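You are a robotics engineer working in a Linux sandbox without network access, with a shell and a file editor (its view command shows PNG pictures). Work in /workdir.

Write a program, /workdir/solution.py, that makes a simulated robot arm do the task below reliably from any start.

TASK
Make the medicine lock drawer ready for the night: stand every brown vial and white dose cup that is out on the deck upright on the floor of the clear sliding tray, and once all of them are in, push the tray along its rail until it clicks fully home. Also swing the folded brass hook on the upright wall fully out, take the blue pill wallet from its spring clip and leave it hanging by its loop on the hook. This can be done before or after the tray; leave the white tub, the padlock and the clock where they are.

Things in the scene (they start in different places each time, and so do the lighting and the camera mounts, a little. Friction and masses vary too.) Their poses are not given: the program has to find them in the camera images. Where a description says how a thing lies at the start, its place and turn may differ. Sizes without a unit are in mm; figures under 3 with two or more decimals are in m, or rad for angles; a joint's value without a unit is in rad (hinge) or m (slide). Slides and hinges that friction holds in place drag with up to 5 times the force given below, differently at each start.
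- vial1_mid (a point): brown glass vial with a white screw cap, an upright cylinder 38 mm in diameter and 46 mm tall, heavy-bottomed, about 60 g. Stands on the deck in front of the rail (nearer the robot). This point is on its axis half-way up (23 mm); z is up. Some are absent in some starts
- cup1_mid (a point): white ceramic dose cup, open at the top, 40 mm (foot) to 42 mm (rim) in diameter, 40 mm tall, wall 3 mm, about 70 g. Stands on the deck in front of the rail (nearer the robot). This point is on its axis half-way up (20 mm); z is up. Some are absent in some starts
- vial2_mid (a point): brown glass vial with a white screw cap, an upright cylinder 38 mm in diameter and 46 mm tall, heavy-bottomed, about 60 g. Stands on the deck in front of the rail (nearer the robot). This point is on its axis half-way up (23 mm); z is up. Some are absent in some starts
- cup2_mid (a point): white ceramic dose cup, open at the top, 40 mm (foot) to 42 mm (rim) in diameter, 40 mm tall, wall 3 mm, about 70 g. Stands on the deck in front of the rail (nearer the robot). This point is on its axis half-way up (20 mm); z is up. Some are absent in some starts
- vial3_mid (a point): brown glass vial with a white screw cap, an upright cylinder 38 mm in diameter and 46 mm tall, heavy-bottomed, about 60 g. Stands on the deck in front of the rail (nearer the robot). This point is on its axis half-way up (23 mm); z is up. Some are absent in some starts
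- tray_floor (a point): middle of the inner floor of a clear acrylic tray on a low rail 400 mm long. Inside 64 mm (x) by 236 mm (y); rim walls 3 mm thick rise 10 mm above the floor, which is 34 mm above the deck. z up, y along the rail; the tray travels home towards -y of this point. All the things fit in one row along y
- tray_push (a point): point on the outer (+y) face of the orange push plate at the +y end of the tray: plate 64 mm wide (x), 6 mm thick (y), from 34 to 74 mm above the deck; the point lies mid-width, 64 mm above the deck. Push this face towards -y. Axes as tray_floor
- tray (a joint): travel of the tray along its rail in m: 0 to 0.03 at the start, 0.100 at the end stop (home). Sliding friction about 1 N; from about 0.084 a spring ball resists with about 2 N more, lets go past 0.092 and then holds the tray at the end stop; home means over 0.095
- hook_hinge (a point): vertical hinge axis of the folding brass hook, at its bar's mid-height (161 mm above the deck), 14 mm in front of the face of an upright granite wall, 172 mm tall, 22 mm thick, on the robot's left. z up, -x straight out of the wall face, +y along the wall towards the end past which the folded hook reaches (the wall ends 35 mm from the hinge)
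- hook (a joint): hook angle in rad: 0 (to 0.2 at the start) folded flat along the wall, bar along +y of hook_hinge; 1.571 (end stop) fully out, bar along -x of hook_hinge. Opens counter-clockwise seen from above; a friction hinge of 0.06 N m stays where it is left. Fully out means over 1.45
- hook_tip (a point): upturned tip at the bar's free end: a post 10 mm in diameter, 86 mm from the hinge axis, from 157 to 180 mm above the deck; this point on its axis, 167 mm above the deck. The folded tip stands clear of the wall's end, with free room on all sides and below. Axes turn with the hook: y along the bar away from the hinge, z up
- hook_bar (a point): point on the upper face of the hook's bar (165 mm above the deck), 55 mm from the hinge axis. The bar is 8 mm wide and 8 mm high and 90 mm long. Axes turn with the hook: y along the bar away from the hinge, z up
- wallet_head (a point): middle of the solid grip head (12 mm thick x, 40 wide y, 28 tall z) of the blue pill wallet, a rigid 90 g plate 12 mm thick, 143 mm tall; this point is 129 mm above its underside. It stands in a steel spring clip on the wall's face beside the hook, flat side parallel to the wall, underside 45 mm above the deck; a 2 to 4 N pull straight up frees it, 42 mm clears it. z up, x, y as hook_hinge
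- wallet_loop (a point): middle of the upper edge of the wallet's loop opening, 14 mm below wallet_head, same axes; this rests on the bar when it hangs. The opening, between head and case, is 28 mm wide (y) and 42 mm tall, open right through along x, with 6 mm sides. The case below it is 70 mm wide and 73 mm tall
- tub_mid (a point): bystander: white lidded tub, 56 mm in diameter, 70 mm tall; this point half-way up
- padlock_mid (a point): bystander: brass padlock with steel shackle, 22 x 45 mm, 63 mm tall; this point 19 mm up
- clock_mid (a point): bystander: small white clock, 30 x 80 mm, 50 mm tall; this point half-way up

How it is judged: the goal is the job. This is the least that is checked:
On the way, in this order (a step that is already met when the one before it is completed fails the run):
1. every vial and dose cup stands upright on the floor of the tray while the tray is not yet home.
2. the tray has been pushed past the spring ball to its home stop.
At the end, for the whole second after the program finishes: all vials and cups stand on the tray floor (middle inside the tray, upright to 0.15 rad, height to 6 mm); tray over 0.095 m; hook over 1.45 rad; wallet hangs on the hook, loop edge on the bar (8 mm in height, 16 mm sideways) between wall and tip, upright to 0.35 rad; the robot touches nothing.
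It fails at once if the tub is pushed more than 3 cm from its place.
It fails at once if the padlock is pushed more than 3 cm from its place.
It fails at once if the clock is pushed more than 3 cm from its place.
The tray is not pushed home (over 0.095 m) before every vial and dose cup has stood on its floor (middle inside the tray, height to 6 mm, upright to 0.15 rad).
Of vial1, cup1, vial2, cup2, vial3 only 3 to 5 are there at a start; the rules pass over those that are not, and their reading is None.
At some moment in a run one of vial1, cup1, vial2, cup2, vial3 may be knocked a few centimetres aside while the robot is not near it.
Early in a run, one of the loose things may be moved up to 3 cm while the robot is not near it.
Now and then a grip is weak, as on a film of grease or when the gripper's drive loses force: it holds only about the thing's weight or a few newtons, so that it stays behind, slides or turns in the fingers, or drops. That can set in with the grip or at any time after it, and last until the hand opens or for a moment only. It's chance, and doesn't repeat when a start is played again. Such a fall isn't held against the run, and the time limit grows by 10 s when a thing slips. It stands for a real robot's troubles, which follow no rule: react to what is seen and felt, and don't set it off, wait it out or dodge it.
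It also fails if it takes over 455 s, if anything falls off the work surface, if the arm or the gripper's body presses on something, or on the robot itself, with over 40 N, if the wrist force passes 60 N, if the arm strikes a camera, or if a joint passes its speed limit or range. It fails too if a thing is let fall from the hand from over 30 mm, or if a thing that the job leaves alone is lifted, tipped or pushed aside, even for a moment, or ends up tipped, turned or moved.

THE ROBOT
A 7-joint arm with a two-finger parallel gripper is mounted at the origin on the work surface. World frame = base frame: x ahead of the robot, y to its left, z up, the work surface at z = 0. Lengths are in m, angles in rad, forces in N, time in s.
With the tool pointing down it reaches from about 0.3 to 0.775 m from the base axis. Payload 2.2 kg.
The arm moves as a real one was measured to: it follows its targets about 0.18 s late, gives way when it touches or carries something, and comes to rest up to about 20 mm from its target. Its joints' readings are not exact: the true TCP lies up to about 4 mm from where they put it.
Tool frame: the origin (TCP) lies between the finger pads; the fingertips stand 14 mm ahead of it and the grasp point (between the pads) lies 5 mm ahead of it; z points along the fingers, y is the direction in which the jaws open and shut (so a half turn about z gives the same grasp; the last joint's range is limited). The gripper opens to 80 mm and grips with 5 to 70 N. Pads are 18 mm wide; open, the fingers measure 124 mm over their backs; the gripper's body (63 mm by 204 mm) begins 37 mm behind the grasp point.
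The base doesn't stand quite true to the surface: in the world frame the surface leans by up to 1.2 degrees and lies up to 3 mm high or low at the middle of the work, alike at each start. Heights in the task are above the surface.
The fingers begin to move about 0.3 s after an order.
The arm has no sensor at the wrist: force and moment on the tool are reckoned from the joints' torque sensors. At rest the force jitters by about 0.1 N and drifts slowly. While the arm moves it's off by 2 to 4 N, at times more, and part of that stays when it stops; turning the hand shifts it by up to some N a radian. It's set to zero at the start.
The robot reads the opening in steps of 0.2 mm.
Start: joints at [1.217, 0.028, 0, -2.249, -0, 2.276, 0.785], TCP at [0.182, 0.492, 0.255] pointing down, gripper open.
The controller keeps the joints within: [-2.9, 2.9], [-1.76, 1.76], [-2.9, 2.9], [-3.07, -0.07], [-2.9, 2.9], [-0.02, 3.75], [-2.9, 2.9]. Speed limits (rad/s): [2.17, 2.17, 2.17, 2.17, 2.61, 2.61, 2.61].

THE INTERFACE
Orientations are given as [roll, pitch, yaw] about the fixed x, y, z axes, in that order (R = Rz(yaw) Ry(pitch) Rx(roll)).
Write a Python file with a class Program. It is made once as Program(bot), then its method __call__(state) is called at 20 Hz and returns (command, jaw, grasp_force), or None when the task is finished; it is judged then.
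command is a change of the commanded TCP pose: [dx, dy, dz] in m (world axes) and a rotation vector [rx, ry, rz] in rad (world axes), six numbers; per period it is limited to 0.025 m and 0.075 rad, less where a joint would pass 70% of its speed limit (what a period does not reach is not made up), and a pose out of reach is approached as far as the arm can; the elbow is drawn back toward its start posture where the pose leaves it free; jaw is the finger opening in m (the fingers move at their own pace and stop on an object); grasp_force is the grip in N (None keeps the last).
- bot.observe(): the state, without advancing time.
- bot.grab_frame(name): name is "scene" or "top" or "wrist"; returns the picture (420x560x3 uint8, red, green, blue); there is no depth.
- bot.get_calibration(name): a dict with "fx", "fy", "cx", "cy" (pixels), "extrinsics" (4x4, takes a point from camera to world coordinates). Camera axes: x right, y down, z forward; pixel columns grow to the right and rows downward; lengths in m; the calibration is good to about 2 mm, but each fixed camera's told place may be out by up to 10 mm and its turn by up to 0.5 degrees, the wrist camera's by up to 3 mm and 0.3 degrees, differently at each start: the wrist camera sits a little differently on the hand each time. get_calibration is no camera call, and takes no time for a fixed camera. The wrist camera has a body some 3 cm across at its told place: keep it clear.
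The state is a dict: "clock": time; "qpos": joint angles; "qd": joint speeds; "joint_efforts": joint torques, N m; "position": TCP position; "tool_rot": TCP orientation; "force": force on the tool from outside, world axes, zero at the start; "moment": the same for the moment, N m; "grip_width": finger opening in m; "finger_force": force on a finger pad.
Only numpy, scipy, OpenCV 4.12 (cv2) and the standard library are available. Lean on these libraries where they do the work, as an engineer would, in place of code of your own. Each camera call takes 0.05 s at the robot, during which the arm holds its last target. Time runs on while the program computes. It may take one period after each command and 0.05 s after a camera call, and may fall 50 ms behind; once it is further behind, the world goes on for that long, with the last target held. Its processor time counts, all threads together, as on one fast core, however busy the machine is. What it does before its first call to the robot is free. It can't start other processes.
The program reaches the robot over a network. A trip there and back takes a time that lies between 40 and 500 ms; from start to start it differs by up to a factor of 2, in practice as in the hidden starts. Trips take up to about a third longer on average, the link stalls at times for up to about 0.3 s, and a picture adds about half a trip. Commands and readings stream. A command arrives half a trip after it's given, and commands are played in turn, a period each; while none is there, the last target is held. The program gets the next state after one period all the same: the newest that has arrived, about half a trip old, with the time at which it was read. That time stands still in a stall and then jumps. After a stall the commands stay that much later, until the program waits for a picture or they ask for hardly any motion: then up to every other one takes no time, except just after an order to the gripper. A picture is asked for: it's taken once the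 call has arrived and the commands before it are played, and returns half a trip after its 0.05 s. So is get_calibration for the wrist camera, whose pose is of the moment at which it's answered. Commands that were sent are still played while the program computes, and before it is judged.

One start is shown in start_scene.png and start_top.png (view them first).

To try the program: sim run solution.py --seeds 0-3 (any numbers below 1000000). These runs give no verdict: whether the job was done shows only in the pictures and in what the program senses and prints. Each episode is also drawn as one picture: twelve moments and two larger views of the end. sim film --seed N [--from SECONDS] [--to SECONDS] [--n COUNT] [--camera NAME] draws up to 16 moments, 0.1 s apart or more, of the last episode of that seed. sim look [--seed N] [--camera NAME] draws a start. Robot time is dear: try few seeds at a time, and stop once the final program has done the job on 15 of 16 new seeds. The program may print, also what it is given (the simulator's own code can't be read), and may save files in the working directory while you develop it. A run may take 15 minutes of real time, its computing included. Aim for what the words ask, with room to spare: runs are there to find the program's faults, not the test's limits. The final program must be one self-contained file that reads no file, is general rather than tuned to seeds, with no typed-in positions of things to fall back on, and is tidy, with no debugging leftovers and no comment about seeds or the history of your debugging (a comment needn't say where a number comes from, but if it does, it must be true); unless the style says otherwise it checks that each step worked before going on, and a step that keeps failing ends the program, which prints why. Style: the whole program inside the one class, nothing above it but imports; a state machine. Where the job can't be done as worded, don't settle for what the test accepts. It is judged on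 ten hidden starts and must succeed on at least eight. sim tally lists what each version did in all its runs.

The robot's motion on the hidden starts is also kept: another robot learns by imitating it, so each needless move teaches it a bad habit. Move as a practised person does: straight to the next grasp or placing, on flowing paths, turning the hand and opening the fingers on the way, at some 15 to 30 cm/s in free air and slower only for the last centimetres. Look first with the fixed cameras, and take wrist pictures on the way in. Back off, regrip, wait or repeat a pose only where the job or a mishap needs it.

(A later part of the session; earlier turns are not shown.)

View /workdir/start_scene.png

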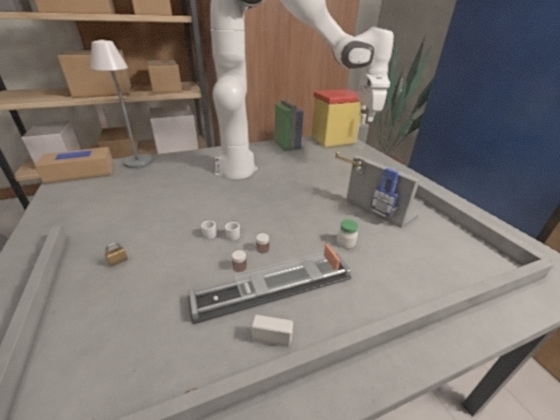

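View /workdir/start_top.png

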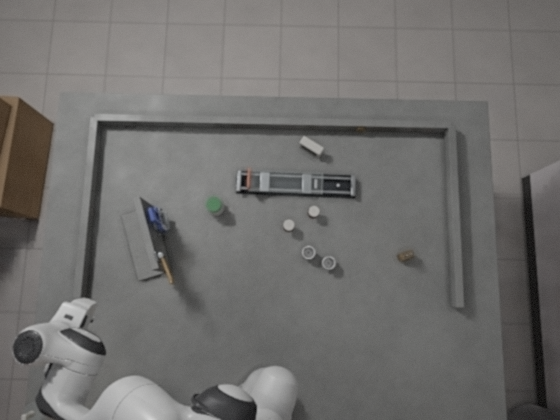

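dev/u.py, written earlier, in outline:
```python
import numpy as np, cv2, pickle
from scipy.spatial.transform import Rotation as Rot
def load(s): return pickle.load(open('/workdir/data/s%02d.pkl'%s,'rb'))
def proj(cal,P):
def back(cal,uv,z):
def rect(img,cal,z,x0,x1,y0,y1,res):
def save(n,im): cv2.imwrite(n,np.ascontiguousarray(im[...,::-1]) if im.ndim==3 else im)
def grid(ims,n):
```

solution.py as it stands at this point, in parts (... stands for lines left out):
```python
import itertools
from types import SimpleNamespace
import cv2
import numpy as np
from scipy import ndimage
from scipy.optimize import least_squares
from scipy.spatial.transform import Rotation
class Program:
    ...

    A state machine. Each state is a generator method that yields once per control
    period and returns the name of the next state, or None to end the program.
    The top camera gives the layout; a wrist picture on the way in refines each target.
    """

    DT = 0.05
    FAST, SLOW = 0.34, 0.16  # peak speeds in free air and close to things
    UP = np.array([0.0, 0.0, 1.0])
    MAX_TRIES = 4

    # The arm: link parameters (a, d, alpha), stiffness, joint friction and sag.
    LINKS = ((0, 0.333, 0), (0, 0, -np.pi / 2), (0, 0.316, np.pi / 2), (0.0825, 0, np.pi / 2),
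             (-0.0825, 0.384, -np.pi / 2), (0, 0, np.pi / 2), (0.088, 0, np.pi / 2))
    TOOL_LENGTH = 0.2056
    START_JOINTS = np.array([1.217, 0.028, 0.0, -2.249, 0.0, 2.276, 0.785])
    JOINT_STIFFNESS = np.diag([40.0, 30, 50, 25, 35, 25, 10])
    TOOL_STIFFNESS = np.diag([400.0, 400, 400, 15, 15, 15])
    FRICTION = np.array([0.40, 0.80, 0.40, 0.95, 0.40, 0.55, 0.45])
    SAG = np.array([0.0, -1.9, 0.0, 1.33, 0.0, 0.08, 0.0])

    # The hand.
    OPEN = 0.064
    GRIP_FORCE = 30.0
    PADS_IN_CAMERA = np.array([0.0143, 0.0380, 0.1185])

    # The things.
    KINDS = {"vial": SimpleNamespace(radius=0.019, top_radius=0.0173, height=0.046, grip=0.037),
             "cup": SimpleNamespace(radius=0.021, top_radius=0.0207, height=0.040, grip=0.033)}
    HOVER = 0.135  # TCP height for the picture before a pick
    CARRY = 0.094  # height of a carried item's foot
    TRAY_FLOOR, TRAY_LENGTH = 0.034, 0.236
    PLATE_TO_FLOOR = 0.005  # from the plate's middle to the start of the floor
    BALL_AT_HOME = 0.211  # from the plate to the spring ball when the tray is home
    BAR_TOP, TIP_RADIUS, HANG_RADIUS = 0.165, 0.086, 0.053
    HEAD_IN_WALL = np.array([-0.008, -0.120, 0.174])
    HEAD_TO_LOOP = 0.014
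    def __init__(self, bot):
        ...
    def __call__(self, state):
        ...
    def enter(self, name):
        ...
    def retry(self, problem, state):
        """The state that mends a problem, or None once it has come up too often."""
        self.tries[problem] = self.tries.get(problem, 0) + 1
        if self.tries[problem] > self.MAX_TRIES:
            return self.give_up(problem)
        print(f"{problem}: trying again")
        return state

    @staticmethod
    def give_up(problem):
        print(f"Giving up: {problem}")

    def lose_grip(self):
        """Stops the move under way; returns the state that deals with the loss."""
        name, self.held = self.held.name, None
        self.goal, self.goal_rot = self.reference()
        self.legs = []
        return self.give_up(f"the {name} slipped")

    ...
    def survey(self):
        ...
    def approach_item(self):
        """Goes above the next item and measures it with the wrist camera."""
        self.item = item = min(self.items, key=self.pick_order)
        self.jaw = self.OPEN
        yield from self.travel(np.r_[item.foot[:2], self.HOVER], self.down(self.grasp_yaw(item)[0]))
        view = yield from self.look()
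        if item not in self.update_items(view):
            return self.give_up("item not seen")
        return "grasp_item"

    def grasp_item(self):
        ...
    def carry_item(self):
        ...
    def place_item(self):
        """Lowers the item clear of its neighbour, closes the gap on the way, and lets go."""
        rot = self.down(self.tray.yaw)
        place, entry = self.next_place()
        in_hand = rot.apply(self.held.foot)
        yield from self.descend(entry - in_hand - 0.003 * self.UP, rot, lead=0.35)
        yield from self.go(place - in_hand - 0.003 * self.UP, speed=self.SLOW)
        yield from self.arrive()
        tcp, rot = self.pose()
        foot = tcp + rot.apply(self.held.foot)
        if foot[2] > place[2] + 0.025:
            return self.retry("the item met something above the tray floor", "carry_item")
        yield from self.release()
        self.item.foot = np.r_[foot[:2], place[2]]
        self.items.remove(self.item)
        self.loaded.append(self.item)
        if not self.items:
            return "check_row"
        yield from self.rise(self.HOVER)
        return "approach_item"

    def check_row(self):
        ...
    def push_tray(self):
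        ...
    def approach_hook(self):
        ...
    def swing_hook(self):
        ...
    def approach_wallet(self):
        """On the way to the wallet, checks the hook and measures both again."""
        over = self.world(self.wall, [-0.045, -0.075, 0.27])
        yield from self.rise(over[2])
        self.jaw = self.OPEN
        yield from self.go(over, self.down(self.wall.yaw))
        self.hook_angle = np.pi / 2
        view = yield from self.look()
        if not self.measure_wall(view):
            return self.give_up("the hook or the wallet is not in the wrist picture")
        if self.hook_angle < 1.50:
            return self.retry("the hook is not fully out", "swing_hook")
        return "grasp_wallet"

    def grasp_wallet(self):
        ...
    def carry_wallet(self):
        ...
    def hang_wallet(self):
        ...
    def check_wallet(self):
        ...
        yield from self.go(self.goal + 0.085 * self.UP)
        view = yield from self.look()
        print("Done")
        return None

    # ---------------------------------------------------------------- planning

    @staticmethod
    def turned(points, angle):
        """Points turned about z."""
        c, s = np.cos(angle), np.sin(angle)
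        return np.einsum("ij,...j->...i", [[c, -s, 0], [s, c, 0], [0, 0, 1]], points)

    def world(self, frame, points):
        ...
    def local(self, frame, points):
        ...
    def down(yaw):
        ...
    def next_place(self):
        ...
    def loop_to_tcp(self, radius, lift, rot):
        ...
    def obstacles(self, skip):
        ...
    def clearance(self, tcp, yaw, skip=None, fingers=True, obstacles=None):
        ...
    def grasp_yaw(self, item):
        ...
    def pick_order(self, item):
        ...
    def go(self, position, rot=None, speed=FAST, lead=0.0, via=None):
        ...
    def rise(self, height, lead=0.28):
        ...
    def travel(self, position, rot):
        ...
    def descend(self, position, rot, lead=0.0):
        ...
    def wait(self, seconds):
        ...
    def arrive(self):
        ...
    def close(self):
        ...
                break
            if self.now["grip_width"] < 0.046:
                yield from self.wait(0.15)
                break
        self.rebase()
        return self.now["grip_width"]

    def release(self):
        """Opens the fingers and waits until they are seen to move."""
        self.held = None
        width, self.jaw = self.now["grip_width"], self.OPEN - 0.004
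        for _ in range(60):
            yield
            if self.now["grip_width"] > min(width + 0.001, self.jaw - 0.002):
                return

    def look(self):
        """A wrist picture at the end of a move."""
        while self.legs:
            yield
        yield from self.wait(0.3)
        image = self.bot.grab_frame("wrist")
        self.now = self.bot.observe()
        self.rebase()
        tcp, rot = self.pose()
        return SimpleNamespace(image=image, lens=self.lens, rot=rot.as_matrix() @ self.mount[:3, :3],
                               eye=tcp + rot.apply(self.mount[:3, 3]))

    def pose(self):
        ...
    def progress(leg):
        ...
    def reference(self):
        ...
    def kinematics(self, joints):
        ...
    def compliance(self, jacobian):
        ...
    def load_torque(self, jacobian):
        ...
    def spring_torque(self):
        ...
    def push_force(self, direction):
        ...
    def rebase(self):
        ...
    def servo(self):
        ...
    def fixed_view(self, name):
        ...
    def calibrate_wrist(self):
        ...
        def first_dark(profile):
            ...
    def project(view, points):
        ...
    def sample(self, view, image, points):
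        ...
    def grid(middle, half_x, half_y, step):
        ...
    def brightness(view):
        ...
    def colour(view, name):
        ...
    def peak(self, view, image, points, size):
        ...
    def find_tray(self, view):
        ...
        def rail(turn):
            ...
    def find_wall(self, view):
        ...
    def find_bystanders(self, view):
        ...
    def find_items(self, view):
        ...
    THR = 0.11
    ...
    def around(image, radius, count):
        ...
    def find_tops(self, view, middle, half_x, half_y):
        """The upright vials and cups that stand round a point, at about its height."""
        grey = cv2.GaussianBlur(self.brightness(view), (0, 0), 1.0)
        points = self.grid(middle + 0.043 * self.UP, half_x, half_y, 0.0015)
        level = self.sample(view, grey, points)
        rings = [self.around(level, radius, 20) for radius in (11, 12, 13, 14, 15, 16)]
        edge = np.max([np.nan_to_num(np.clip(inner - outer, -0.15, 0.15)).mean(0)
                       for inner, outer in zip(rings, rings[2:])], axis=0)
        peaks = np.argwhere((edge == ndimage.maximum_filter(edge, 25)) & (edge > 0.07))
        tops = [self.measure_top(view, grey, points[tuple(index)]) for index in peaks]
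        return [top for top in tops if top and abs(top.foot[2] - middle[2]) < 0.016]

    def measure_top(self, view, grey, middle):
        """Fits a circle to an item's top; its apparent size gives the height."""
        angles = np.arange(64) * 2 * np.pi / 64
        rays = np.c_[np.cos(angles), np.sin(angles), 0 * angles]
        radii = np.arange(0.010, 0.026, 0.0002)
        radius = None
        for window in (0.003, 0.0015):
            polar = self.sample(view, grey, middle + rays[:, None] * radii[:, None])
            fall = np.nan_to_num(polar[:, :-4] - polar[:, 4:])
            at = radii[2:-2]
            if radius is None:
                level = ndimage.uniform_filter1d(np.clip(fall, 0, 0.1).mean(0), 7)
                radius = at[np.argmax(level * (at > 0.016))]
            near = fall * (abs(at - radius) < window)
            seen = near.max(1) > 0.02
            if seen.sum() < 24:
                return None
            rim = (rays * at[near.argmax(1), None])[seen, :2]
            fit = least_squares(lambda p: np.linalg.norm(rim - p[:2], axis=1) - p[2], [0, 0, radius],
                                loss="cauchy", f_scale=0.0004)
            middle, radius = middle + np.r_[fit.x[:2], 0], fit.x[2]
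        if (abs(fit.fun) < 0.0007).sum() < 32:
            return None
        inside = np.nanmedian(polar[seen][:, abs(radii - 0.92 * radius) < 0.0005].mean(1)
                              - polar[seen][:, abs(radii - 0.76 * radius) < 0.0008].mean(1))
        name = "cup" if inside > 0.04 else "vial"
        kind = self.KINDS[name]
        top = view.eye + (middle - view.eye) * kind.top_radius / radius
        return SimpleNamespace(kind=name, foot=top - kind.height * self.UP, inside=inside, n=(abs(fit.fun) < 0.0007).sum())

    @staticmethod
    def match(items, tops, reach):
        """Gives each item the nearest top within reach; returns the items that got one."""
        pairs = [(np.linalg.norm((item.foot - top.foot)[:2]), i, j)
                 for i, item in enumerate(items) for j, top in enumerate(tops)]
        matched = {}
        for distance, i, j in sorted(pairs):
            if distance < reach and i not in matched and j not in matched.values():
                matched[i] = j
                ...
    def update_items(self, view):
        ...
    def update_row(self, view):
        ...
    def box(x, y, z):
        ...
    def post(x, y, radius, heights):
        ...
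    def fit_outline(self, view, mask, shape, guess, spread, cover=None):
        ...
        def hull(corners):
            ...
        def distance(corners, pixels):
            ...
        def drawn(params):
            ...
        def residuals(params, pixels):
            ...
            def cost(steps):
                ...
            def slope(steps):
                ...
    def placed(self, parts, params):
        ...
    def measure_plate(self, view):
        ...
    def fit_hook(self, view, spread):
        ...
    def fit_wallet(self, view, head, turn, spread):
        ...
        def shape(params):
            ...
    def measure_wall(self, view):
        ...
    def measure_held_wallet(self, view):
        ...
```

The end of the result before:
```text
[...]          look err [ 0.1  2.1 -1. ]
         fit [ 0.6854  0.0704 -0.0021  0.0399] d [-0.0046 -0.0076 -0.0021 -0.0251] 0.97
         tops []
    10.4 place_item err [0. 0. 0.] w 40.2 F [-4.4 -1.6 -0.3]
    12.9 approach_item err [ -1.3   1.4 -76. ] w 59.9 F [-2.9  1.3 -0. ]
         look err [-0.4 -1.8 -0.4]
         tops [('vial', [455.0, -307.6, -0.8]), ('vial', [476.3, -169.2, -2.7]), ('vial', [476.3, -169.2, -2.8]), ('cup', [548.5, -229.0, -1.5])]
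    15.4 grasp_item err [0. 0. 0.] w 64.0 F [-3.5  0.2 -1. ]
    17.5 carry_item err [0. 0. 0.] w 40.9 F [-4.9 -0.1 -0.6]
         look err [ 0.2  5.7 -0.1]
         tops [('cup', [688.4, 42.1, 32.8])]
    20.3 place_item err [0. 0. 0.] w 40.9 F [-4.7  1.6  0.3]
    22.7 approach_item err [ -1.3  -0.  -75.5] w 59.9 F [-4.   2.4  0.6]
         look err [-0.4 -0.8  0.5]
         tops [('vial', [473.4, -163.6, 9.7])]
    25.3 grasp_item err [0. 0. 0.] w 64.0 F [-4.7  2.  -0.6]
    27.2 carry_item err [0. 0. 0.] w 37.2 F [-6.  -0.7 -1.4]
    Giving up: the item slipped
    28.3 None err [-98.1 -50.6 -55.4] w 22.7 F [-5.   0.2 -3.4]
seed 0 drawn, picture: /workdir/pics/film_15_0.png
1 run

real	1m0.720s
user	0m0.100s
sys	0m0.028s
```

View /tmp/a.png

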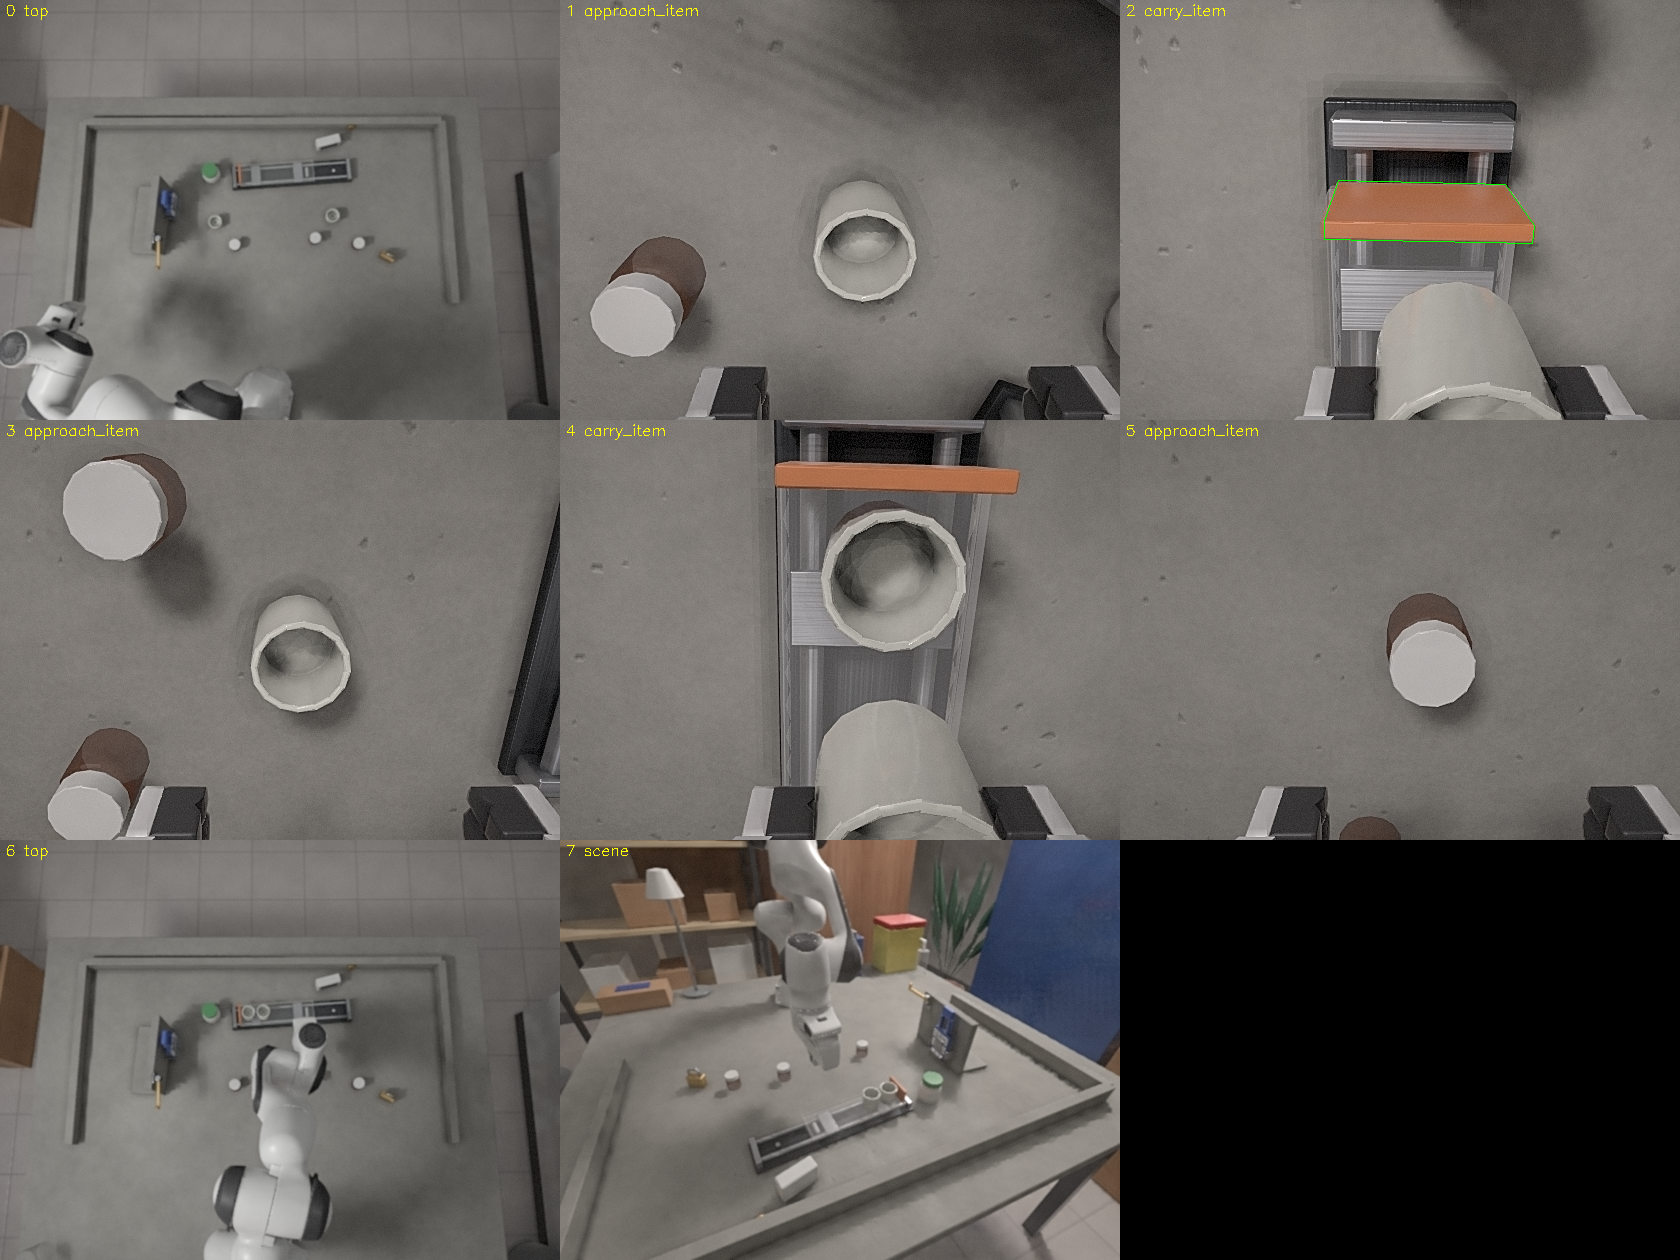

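```bash
cd /workdir; cat > dev/tr.py <<'E'
import sys; sys.path.insert(0,'/workdir/dev'); sys.path.insert(0,'/workdir')
from u import *
log,views,fits=pickle.load(open('/workdir/data/r%s.pkl'%sys.argv[1],'rb'))
t0,t1=map(float,sys.argv[2:4]); k=int(sys.argv[4]) if len(sys.argv)>4 else 2
for i,l in enumerate(log):
    st=l[0]
    if i%k==0 and t0<=st['clock']<=t1: print(i,'%.2f'%st['clock'],l[1],np.round(l[2]*1e3),np.round(st['position']*1e3,1),np.round((Rot.from_euler('xyz',st['tool_rot'])*Rot.from_rotvec(l[7]).inv()).as_rotvec()*1e3),np.round(st['force'],1),'%.0f %.1f %.1f'%(l[5]*1e3,st['grip_width']*1e3,st['finger_force']))
E
python3 dev/tr.py 0 10.4 13.6; python3 dev/tr.py 0 21.2 22.9;python3 dev/tr.py 0 26.6 29; python3 - <<'E'
import sys; sys.path.insert(0,'/workdir/dev')
from u import *
log,views,fits=pickle.load(open('/workdir/data/r0.pkl','rb'))
F=np.array([np.linalg.norm(l[0]['force']) for l in log]); print(F.max(),log[F.argmax()][0]['clock'])
v=views[5][1]; cal=dict(v.lens); T=np.eye(4); T[:3,:3]=v.rot; T[:3,3]=v.eye; cal['extrinsics']=T
im=cv2.resize(v.image[160:300,240:380],None,fx=6,fy=6,interpolation=cv2.INTER_CUBIC)
a=np.linspace(0,6.28,24)
for r,z in((.019,0),(.019,.034),(.0175,.034),(.0175,.046)):
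    for p in (proj(cal,np.c_[.4763+r*np.cos(a),-.1685+r*np.sin(a),0*a+z-.001])-[240,160]+.5)*6: cv2.circle(im,tuple(map(int,p)),2,(0,255,0),-1)
save('/tmp/a.png',im)
E
```

View /tmp/a.png

```text
144 10.54 place_item [690.  40. 117.] [692.4  44.4 123.7] [ 6. -0. -2.] [-4.4 -1.  -0.2] 0 40.2 30.0
146 10.64 place_item [688.  36. 100.] [692.4  44.3 123.7] [12. -0. -3.] [-4.3 -1.  -0.2] 0 40.2 30.0
148 10.69 place_item [688.  36.  80.] [692.4  44.3 123.7] [12. -0. -3.] [-4.3 -0.9 -0.1] 0 40.2 30.0
150 10.82 place_item [687.  39.  65.] [692.4  44.5 123.7] [12. -0. -3.] [-4.4 -1.   0.1] 0 40.2 30.0
152 10.94 place_item [687.  40.  60.] [692.4  44.4 123.6] [12. -0. -3.] [-4.4 -0.7  0.1] 0 40.2 30.0
154 11.04 place_item [687.  40.  60.] [692.   43.  122.4] [ 9.  1. -1.] [-3.7  0.1  0.9] 0 40.2 30.0
156 11.12 place_item [687.  40.  60.] [691.1  40.4 118.2] [ 6. -0. -2.] [-4.5 -0.1  0.9] 0 40.2 30.0
158 11.20 place_item [687.  40.  60.] [689.4  36.9 109.7] [ 3. -2. -5.] [-5.  -0.1 -0.3] 0 40.2 30.0
160 11.33 place_item [687.  40.  60.] [687.5  35.   89.3] [ 4. -0. -8.] [-5.6 -0.8 -0.9] 0 40.2 30.0
162 11.42 place_item [687.  40.  60.] [685.8  36.2  74. ] [ 4.  2. -6.] [-4.9 -0.1 -1.5] 0 40.2 30.0
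164 11.53 place_item [687.  40.  60.] [686.   38.9  63.2] [ 4.  1. -2.] [-4.6  0.7  0.2] 0 40.2 30.0
166 11.64 place_item [687.  40.  60.] [687.4  40.3  63.8] [ 6. -2. -1.] [-5.   0.6 -1.3] 0 40.2 30.0
168 11.72 place_item [687.  40.  60.] [687.2  40.9  62.7] [ 7. -1.  0.] [-4.5  0.1  0.5] 0 40.2 30.0
170 11.83 place_item [687.  40.  60.] [687.5  41.1  62.8] [ 8. -1. -0.] [-4.5  0.2  1.1] 60 40.2 29.9
172 11.93 place_item [687.  40.  60.] [687.5  41.   62.7] [10. -1. -1.] [-4.7  0.2  1.5] 60 40.2 29.9
174 12.03 place_item [687.  40.  60.] [687.5  41.   62.7] [11. -1. -1.] [-5.   0.   1.8] 60 40.2 29.9
176 12.14 place_item [687.  40.  60.] [687.5  41.   62.7] [11. -1.  0.] [-4.8  0.1  1.5] 60 40.2 29.9
178 12.22 place_item [687.  40.  60.] [687.6  41.1  62.7] [11. -1.  1.] [-4.8  0.2  1.5] 60 40.2 29.9
180 12.33 place_item [687.  40.  60.] [687.6  41.1  62.7] [11. -1.  2.] [-4.8  0.4  2.1] 60 40.2 29.9
182 12.44 place_item [687.  40.  60.] [687.6  41.1  62.7] [12. -1.  3.] [-5.1  0.4  2.2] 60 40.2 29.9
184 12.54 place_item [687.  40.  60.] [687.5  41.2  62.6] [12. -1.  4.] [-4.2  0.4 -0.6] 60 42.2 0.0
186 12.62 place_item [687.  40.  66.] [687.1  41.3  61.6] [12.  0.  5.] [-3.6  0.7 -0.4] 60 48.6 0.0
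188 12.72 place_item [687.  40.  83.] [686.5  41.3  60.1] [12.  3.  6.] [-3.4  1.  -0.4] 60 57.4 0.0
190 12.84 place_item [687.  40. 105.] [686.1  41.2  59. ] [12.  4.  6.] [-2.9  1.3 -0. ] 60 59.9 0.0
192 12.94 approach_item [687.  39. 124.] [686.1  41.2  59. ] [12.  4.  6.] [-2.9  1.2  0. ] 64 59.9 0.0
194 13.02 approach_item [685.  36. 134.] [686.2  41.2  59. ] [12.  4.  6.] [-2.8  1.2  0. ] 64 59.9 0.0
196 13.14 approach_item [681.  28. 135.] [686.3  41.2  59.1] [12.  4.  6.] [-2.9  1.1 -0.1] 64 59.9 0.0
198 13.23 approach_item [674.  14. 135.] [686.9  41.1  60.7] [10.  2.  4.] [-3.5  0.9 -2. ] 64 59.9 0.0
200 13.34 approach_item [664.  -6. 135.] [688.8  40.8  70.3] [ 6. -3.  1.] [-5.9  0.2 -3.3] 64 59.9 0.0
202 13.44 approach_item [652. -30. 135.] [690.5  40.7  88.7] [ 2. -4. -0.] [-6.6  2.  -3.1] 64 59.9 0.0
204 13.54 approach_item [638. -58. 135.] [691.9  41.  111.9] [ 2. -6.  1.] [-4.7  2.4 -1.6] 64 59.9 0.0
332 21.22 place_item [690.  -5.  60.] [688.2  -8.4  76.7] [ 4.  3. -2.] [-3.9  0.8  1.5] 0 40.9 30.0
334 21.27 place_item [690.  -5.  60.] [687.3  -7.5  66.6] [ 3.  4. -2.] [-4.3  1.1 -0.1] 0 40.9 30.0
336 21.41 place_item [690.  -5.  60.] [689.5  -6.   65.3] [ 1. -0. -1.] [-4.7  1.6  1.1] 0 40.6 30.0
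338 21.51 place_item [690.  -5.  60.] [689.9  -5.6  64.8] [ 1. -0. -0.] [-5.2  1.3  3.4] 60 40.6 29.9
340 21.60 place_item [690.  -5.  60.] [689.9  -5.6  64.8] [ 1. -1. -0.] [-5.6  1.7  2.6] 60 40.6 29.9
342 21.67 place_item [690.  -5.  60.] [689.9  -5.6  64.8] [ 1. -1. -0.] [-5.6  1.8  2.5] 60 40.6 29.9
344 21.81 place_item [690.  -5.  60.] [689.9  -5.6  64.8] [ 0. -1. -0.] [-5.5  1.9  2.5] 60 40.6 29.9
346 21.90 place_item [690.  -5.  60.] [689.9  -5.6  64.8] [ 0. -1. -0.] [-5.5  1.9  2.7] 60 40.6 29.9
348 21.98 place_item [690.  -5.  60.] [689.9  -5.6  64.8] [-0. -1.  0.] [-5.6  1.9  3.3] 60 40.6 29.9
350 22.10 place_item [690.  -5.  60.] [689.9  -5.6  64.8] [-1. -1.  0.] [-5.5  1.9  3.3] 60 40.6 29.9
352 22.15 place_item [690.  -5.  60.] [689.9  -5.6  64.8] [-1. -1.  0.] [-5.5  2.   3.2] 60 40.6 29.9
354 22.15 place_item [690.  -5.  60.] [689.9  -5.6  64.8] [-1. -1.  0.] [-5.5  2.   3.2] 60 40.6 29.9
356 22.42 place_item [690.  -5.  62.] [688.7  -5.4  60.6] [-1.  4.  1.] [-4.2  2.8  1. ] 60 59.0 0.0
358 22.52 place_item [690.  -5.  74.] [688.6  -5.4  59.5] [-2.  4.  1.] [-4.   2.8  1.1] 60 59.9 0.0
360 22.62 place_item [690.  -5.  94.] [688.8  -5.4  59.3] [-2.  4.  1.] [-4.1  2.5  1. ] 60 59.9 0.0
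362 22.72 approach_item [690.  -5. 116.] [689.   -5.4  59.5] [-2.  4.  1.] [-4.   2.4  0.6] 64 59.9 0.0
364 22.82 approach_item [688.  -7. 130.] [689.2  -5.5  59.7] [-3.  3.  1.] [-4.   2.7  0.5] 64 59.9 0.0
366 22.90 approach_item [683. -11. 135.] [689.2  -5.5  59.7] [-3.  3.  1.] [-4.1  2.7  0.6] 64 59.9 0.0
424 26.63 grasp_item [ 473. -164.   47.] [ 469.1 -162.4   46. ] [-4.  8.  2.] [-5.6 -0.8 -1.4] 0 64.0 0.0
426 26.71 grasp_item [ 473. -164.   47.] [ 469.9 -162.8   43.1] [-3.  9.  2.] [-5.7 -0.4 -1.1] 0 64.0 0.0
428 26.82 grasp_item [ 473. -164.   47.] [ 471.9 -163.4   43.6] [-4.  6.  1.] [-5.7 -1.2 -1. ] 0 64.0 0.0
430 26.90 grasp_item [ 473. -164.   47.] [ 472.9 -163.7   44.2] [-4.  4.  1.] [-6.1 -1.3 -1.3] 0 63.3 0.0
432 26.92 grasp_item [ 473. -164.   47.] [ 473.1 -163.8   44.3] [-4.  4.  1.] [-6.  -1.2 -1.6] 0 62.4 0.0
434 27.11 grasp_item [ 473. -164.   47.] [ 473.6 -163.8   44.6] [-4.  2.  1.] [-6.  -0.8 -1.8] 0 44.9 0.0
436 27.22 grasp_item [ 473. -164.   47.] [ 473.7 -163.8   44.6] [-3.  2.  1.] [-6.1 -0.7 -1.6] 0 37.2 30.0
438 27.30 carry_item [ 474. -164.   47.] [ 473.7 -163.8   44.6] [ 0. -0. -0.] [-6.  -0.7 -1.3] 0 37.2 30.0
440 27.43 carry_item [ 474. -164.   58.] [ 473.7 -163.8   44.6] [ 0. -0. -0.] [-5.9 -0.7 -1.5] 0 37.7 5.3
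442 27.52 carry_item [ 474. -164.   79.] [ 473.7 -163.8   44.6] [ 0. -0. -0.] [-6.  -0.6 -1.5] 0 37.9 1.8
444 27.63 carry_item [ 474. -164.  102.] [ 473.7 -163.8   44.6] [ 1. -0. -1.] [-6.  -0.6 -1.5] 0 37.9 1.7
446 27.73 carry_item [ 476. -163.  119.] [ 473.7 -163.8   44.6] [ 1. -0. -1.] [-6.  -0.7 -1.6] 0 37.9 1.7
448 27.83 carry_item [ 484. -159.  126.] [ 473.7 -163.8   44.6] [ 1. -0. -1.] [-6.1 -0.7 -1.6] 0 37.9 1.7
450 27.93 carry_item [ 499. -152.  127.] [ 473.7 -163.8   44.6] [ 1. -0. -1.] [-6.2 -0.6 -1.6] 0 37.9 1.7
452 28.00 carry_item [ 520. -141.  127.] [ 473.8 -163.8   44.7] [ 1. -0. -1.] [-6.3 -0.6 -2.2] 0 37.9 1.7
454 28.12 carry_item [ 546. -128.  127.] [ 474.9 -164.1   48.3] [ 0. -2. -1.] [-5.7 -0.3 -3.2] 0 37.9 1.7
456 28.23 carry_item [ 576. -114.  127.] [ 476.6 -164.2   61.8] [ 3.  1. -1.] [-5.3 -0.5 -4.7] 0 32.7 0.0
11.448945620377058 21.45
```

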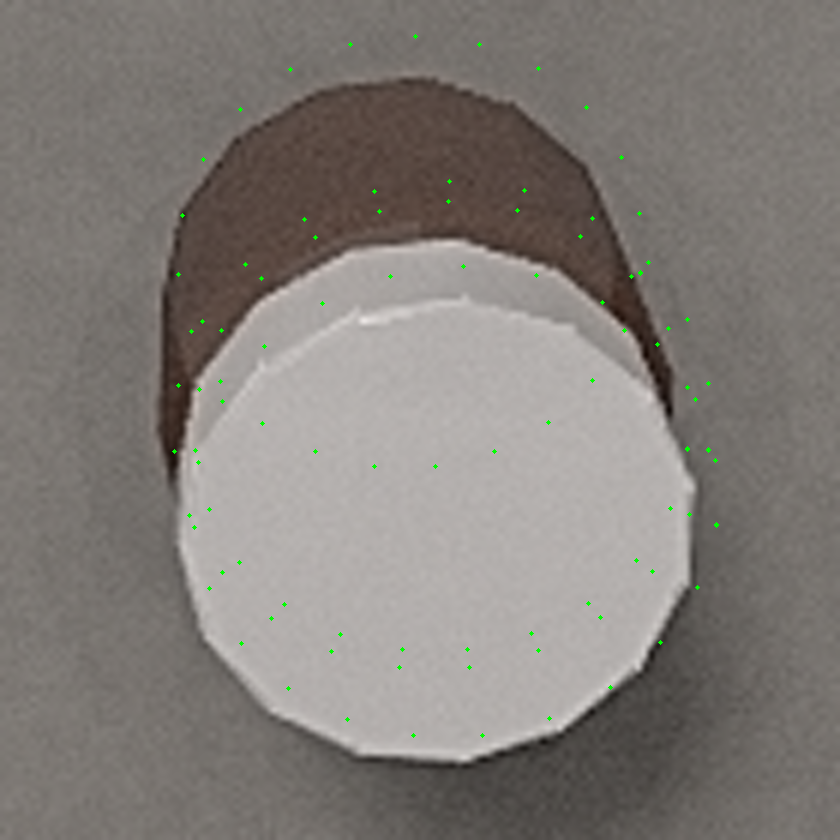

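```bash
cd /workdir; cp data/r0.pkl data/old0.pkl; python3 - <<'E'
s=open('solution.py').read()
a=s.index("    def measure_top("); b=s.index("    @staticmethod\n    def match")
s=s[:a]+'''    def measure_top(self, view, grey, middle):
        """Fits the outline of an item's white top; its apparent size gives the height."""
        angles = np.arange(64) * 2 * np.pi / 64
        rays = np.c_[np.cos(angles), np.sin(angles), 0 * angles]
        offsets = np.arange(-0.005, 0.005, 0.0002)
        fits = []
        for name, kind in self.KINDS.items():
            top = middle + (middle - view.eye) * (middle[2] - 0.043 + kind.height - middle[2]) / (middle - view.eye)[2]
            for window in (0.004, 0.002, 0.001):
                # On the side that faces the camera, a cap's outline is its lower edge.
                facing = rays @ (view.eye - top) > kind.top_radius
                outline = kind.top_radius * rays - np.outer(facing, kind.skirt * self.UP)
                strips = self.sample(view, grey, top + outline[:, None] + rays[:, None] * offsets[:, None])
                fall = np.nan_to_num(strips[:, :-4] - strips[:, 4:]) * (abs(offsets[2:-2]) < window)
                seen = fall.max(1) > 0.02
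                if seen.sum() < 30:
                    break
                edges = (top + outline + rays * offsets[2 + fall.argmax(1), None])[seen]
                sight = (edges - view.eye) / (edges - view.eye)[:, 2:]

                def errors(p):
                    crossing = view.eye + sight * (p[2] + outline[seen, 2:] - view.eye[2])
                    return np.linalg.norm((crossing - p)[:, :2], axis=1) - kind.top_radius

                fit = least_squares(errors, top, loss="cauchy", f_scale=window / 3, x_scale=0.001, max_nfev=8)
                top = fit.x
            else:
                good = np.flatnonzero(seen)[abs(fit.fun) < 0.0006]
                inner_edge = np.nanmedian(strips[good, 16:20].mean(1) - strips[good, :4].mean(1))
                if len(good) >= 32 and (inner_edge > 0.05) == (name == "cup"):
                    fits.append(SimpleNamespace(kind=name, foot=top - kind.height * self.UP, support=len(good), ie=inner_edge))
        return fits

'''+s[b:]
s=s.replace("top = middle + (middle - view.eye) * (middle[2] - 0.043 + kind.height - middle[2]) / (middle - view.eye)[2]","top = middle + (middle - view.eye) * (kind.height - 0.043) / (middle - view.eye)[2]")
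s=s.replace('''        tops = [self.measure_top(view, grey, points[tuple(index)]) for index in peaks]
        return [top for top in tops if top and abs(top.foot[2] - middle[2]) < 0.016]
''','''        fits = [top for index in peaks for top in self.measure_top(view, grey, points[tuple(index)])]
        tops = []
        for top in sorted(fits, key=lambda top: -top.support):
            if abs(top.foot[2] - middle[2]) < 0.016 and all(
                    np.linalg.norm((top.foot - other.foot)[:2]) > 0.025 for other in tops):
                tops.append(top)
        return tops
''')
s=s.replace("top_radius=0.0173, ","top_radius=0.0173, skirt=0.011, ").replace("top_radius=0.0207, ","top_radius=0.0207, skirt=0.0, ")
s=s.replace('''        yield from self.descend(entry - in_hand - 0.003 * self.UP, rot, lead=0.35)
        yield from self.go(place - in_hand - 0.003 * self.UP, speed=self.SLOW)
''','''        yield from self.descend(entry - in_hand + 0.011 * self.UP, rot, lead=0.35)
        yield from self.go(place - in_hand - 0.003 * self.UP, speed=self.GENTLE)
''')
s=s.replace("FAST, SLOW = 0.34, 0.16  # peak speeds in free air and close to things","FAST, SLOW, GENTLE = 0.34, 0.16, 0.04  # peak speeds: in free air, near things, touching down")
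a=s.index("    def release(self)"); b=s.index("    def look(self)")
s=s[:a]+'''    def release(self):
        """Opens the fingers; they have let go by the time the next move takes effect."""
        self.held = None
        self.jaw = self.OPEN - 0.004
        yield from self.wait(0.4)

'''+s[b:]
s=s.replace('''        return self.give_up(f"the {name} slipped")''','''        self.jaw = self.OPEN
        if name == "item":
            self.item.foot = np.r_[self.now["position"][:2], self.item.foot[2]]
            return self.retry("an item slipped", "approach_item")
        return self.retry("the wallet slipped", "approach_wallet")''')
open('solution.py','w').write(s)
E
cat > dev/tops.py <<'E'
import sys,time; sys.path.insert(0,'/workdir/dev'); sys.path.insert(0,'/workdir')
from u import *
from solution import Program
for f in sys.argv[1:]:
    log,views,fits=pickle.load(open(f,'rb'))
    P=Program(None)
    for k,(n,v,st,pk) in enumerate(views):
        if pk is None: continue
        P.tray,P.wall,P.items,P.loaded,P.item,P.held,P.hook_angle,P.wallet=pickle.loads(pk); t=time.process_time()
        if n=='approach_item': r=P.find_tops(v,P.item.foot,.12,.12)
        elif n in('carry_item','check_row'): r=P.find_tops(v,P.world(P.tray,[0,-.12,.034]),.06,.15)
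        else: continue
        print(f[-8:],k,n,'%.2f'%(time.process_time()-t),[(t.kind,np.round(t.foot*1e3,1).tolist(),t.support,round(float(getattr(t,'ie',0)),2)) for t in r])
E
python3 dev/tops.py data/old0.pkl
```

```text
old0.pkl 1 approach_item 0.14 [('vial', [453.9, 87.6, -1.0], 64, 0.01), ('cup', [530.9, 150.6, -1.5], 63, 0.21)]
old0.pkl 2 carry_item 0.09 []
old0.pkl 3 approach_item 0.16 [('vial', [476.3, -169.3, -2.9], 64, -0.0), ('cup', [548.6, -229.0, -1.5], 63, 0.32), ('vial', [455.0, -307.9, -0.9], 52, 0.01)]
old0.pkl 4 carry_item 0.08 [('cup', [688.3, 42.2, 33.0], 55, 0.26)]
old0.pkl 5 approach_item 0.09 [('vial', [475.4, -171.4, -2.5], 64, 0.01)]
```

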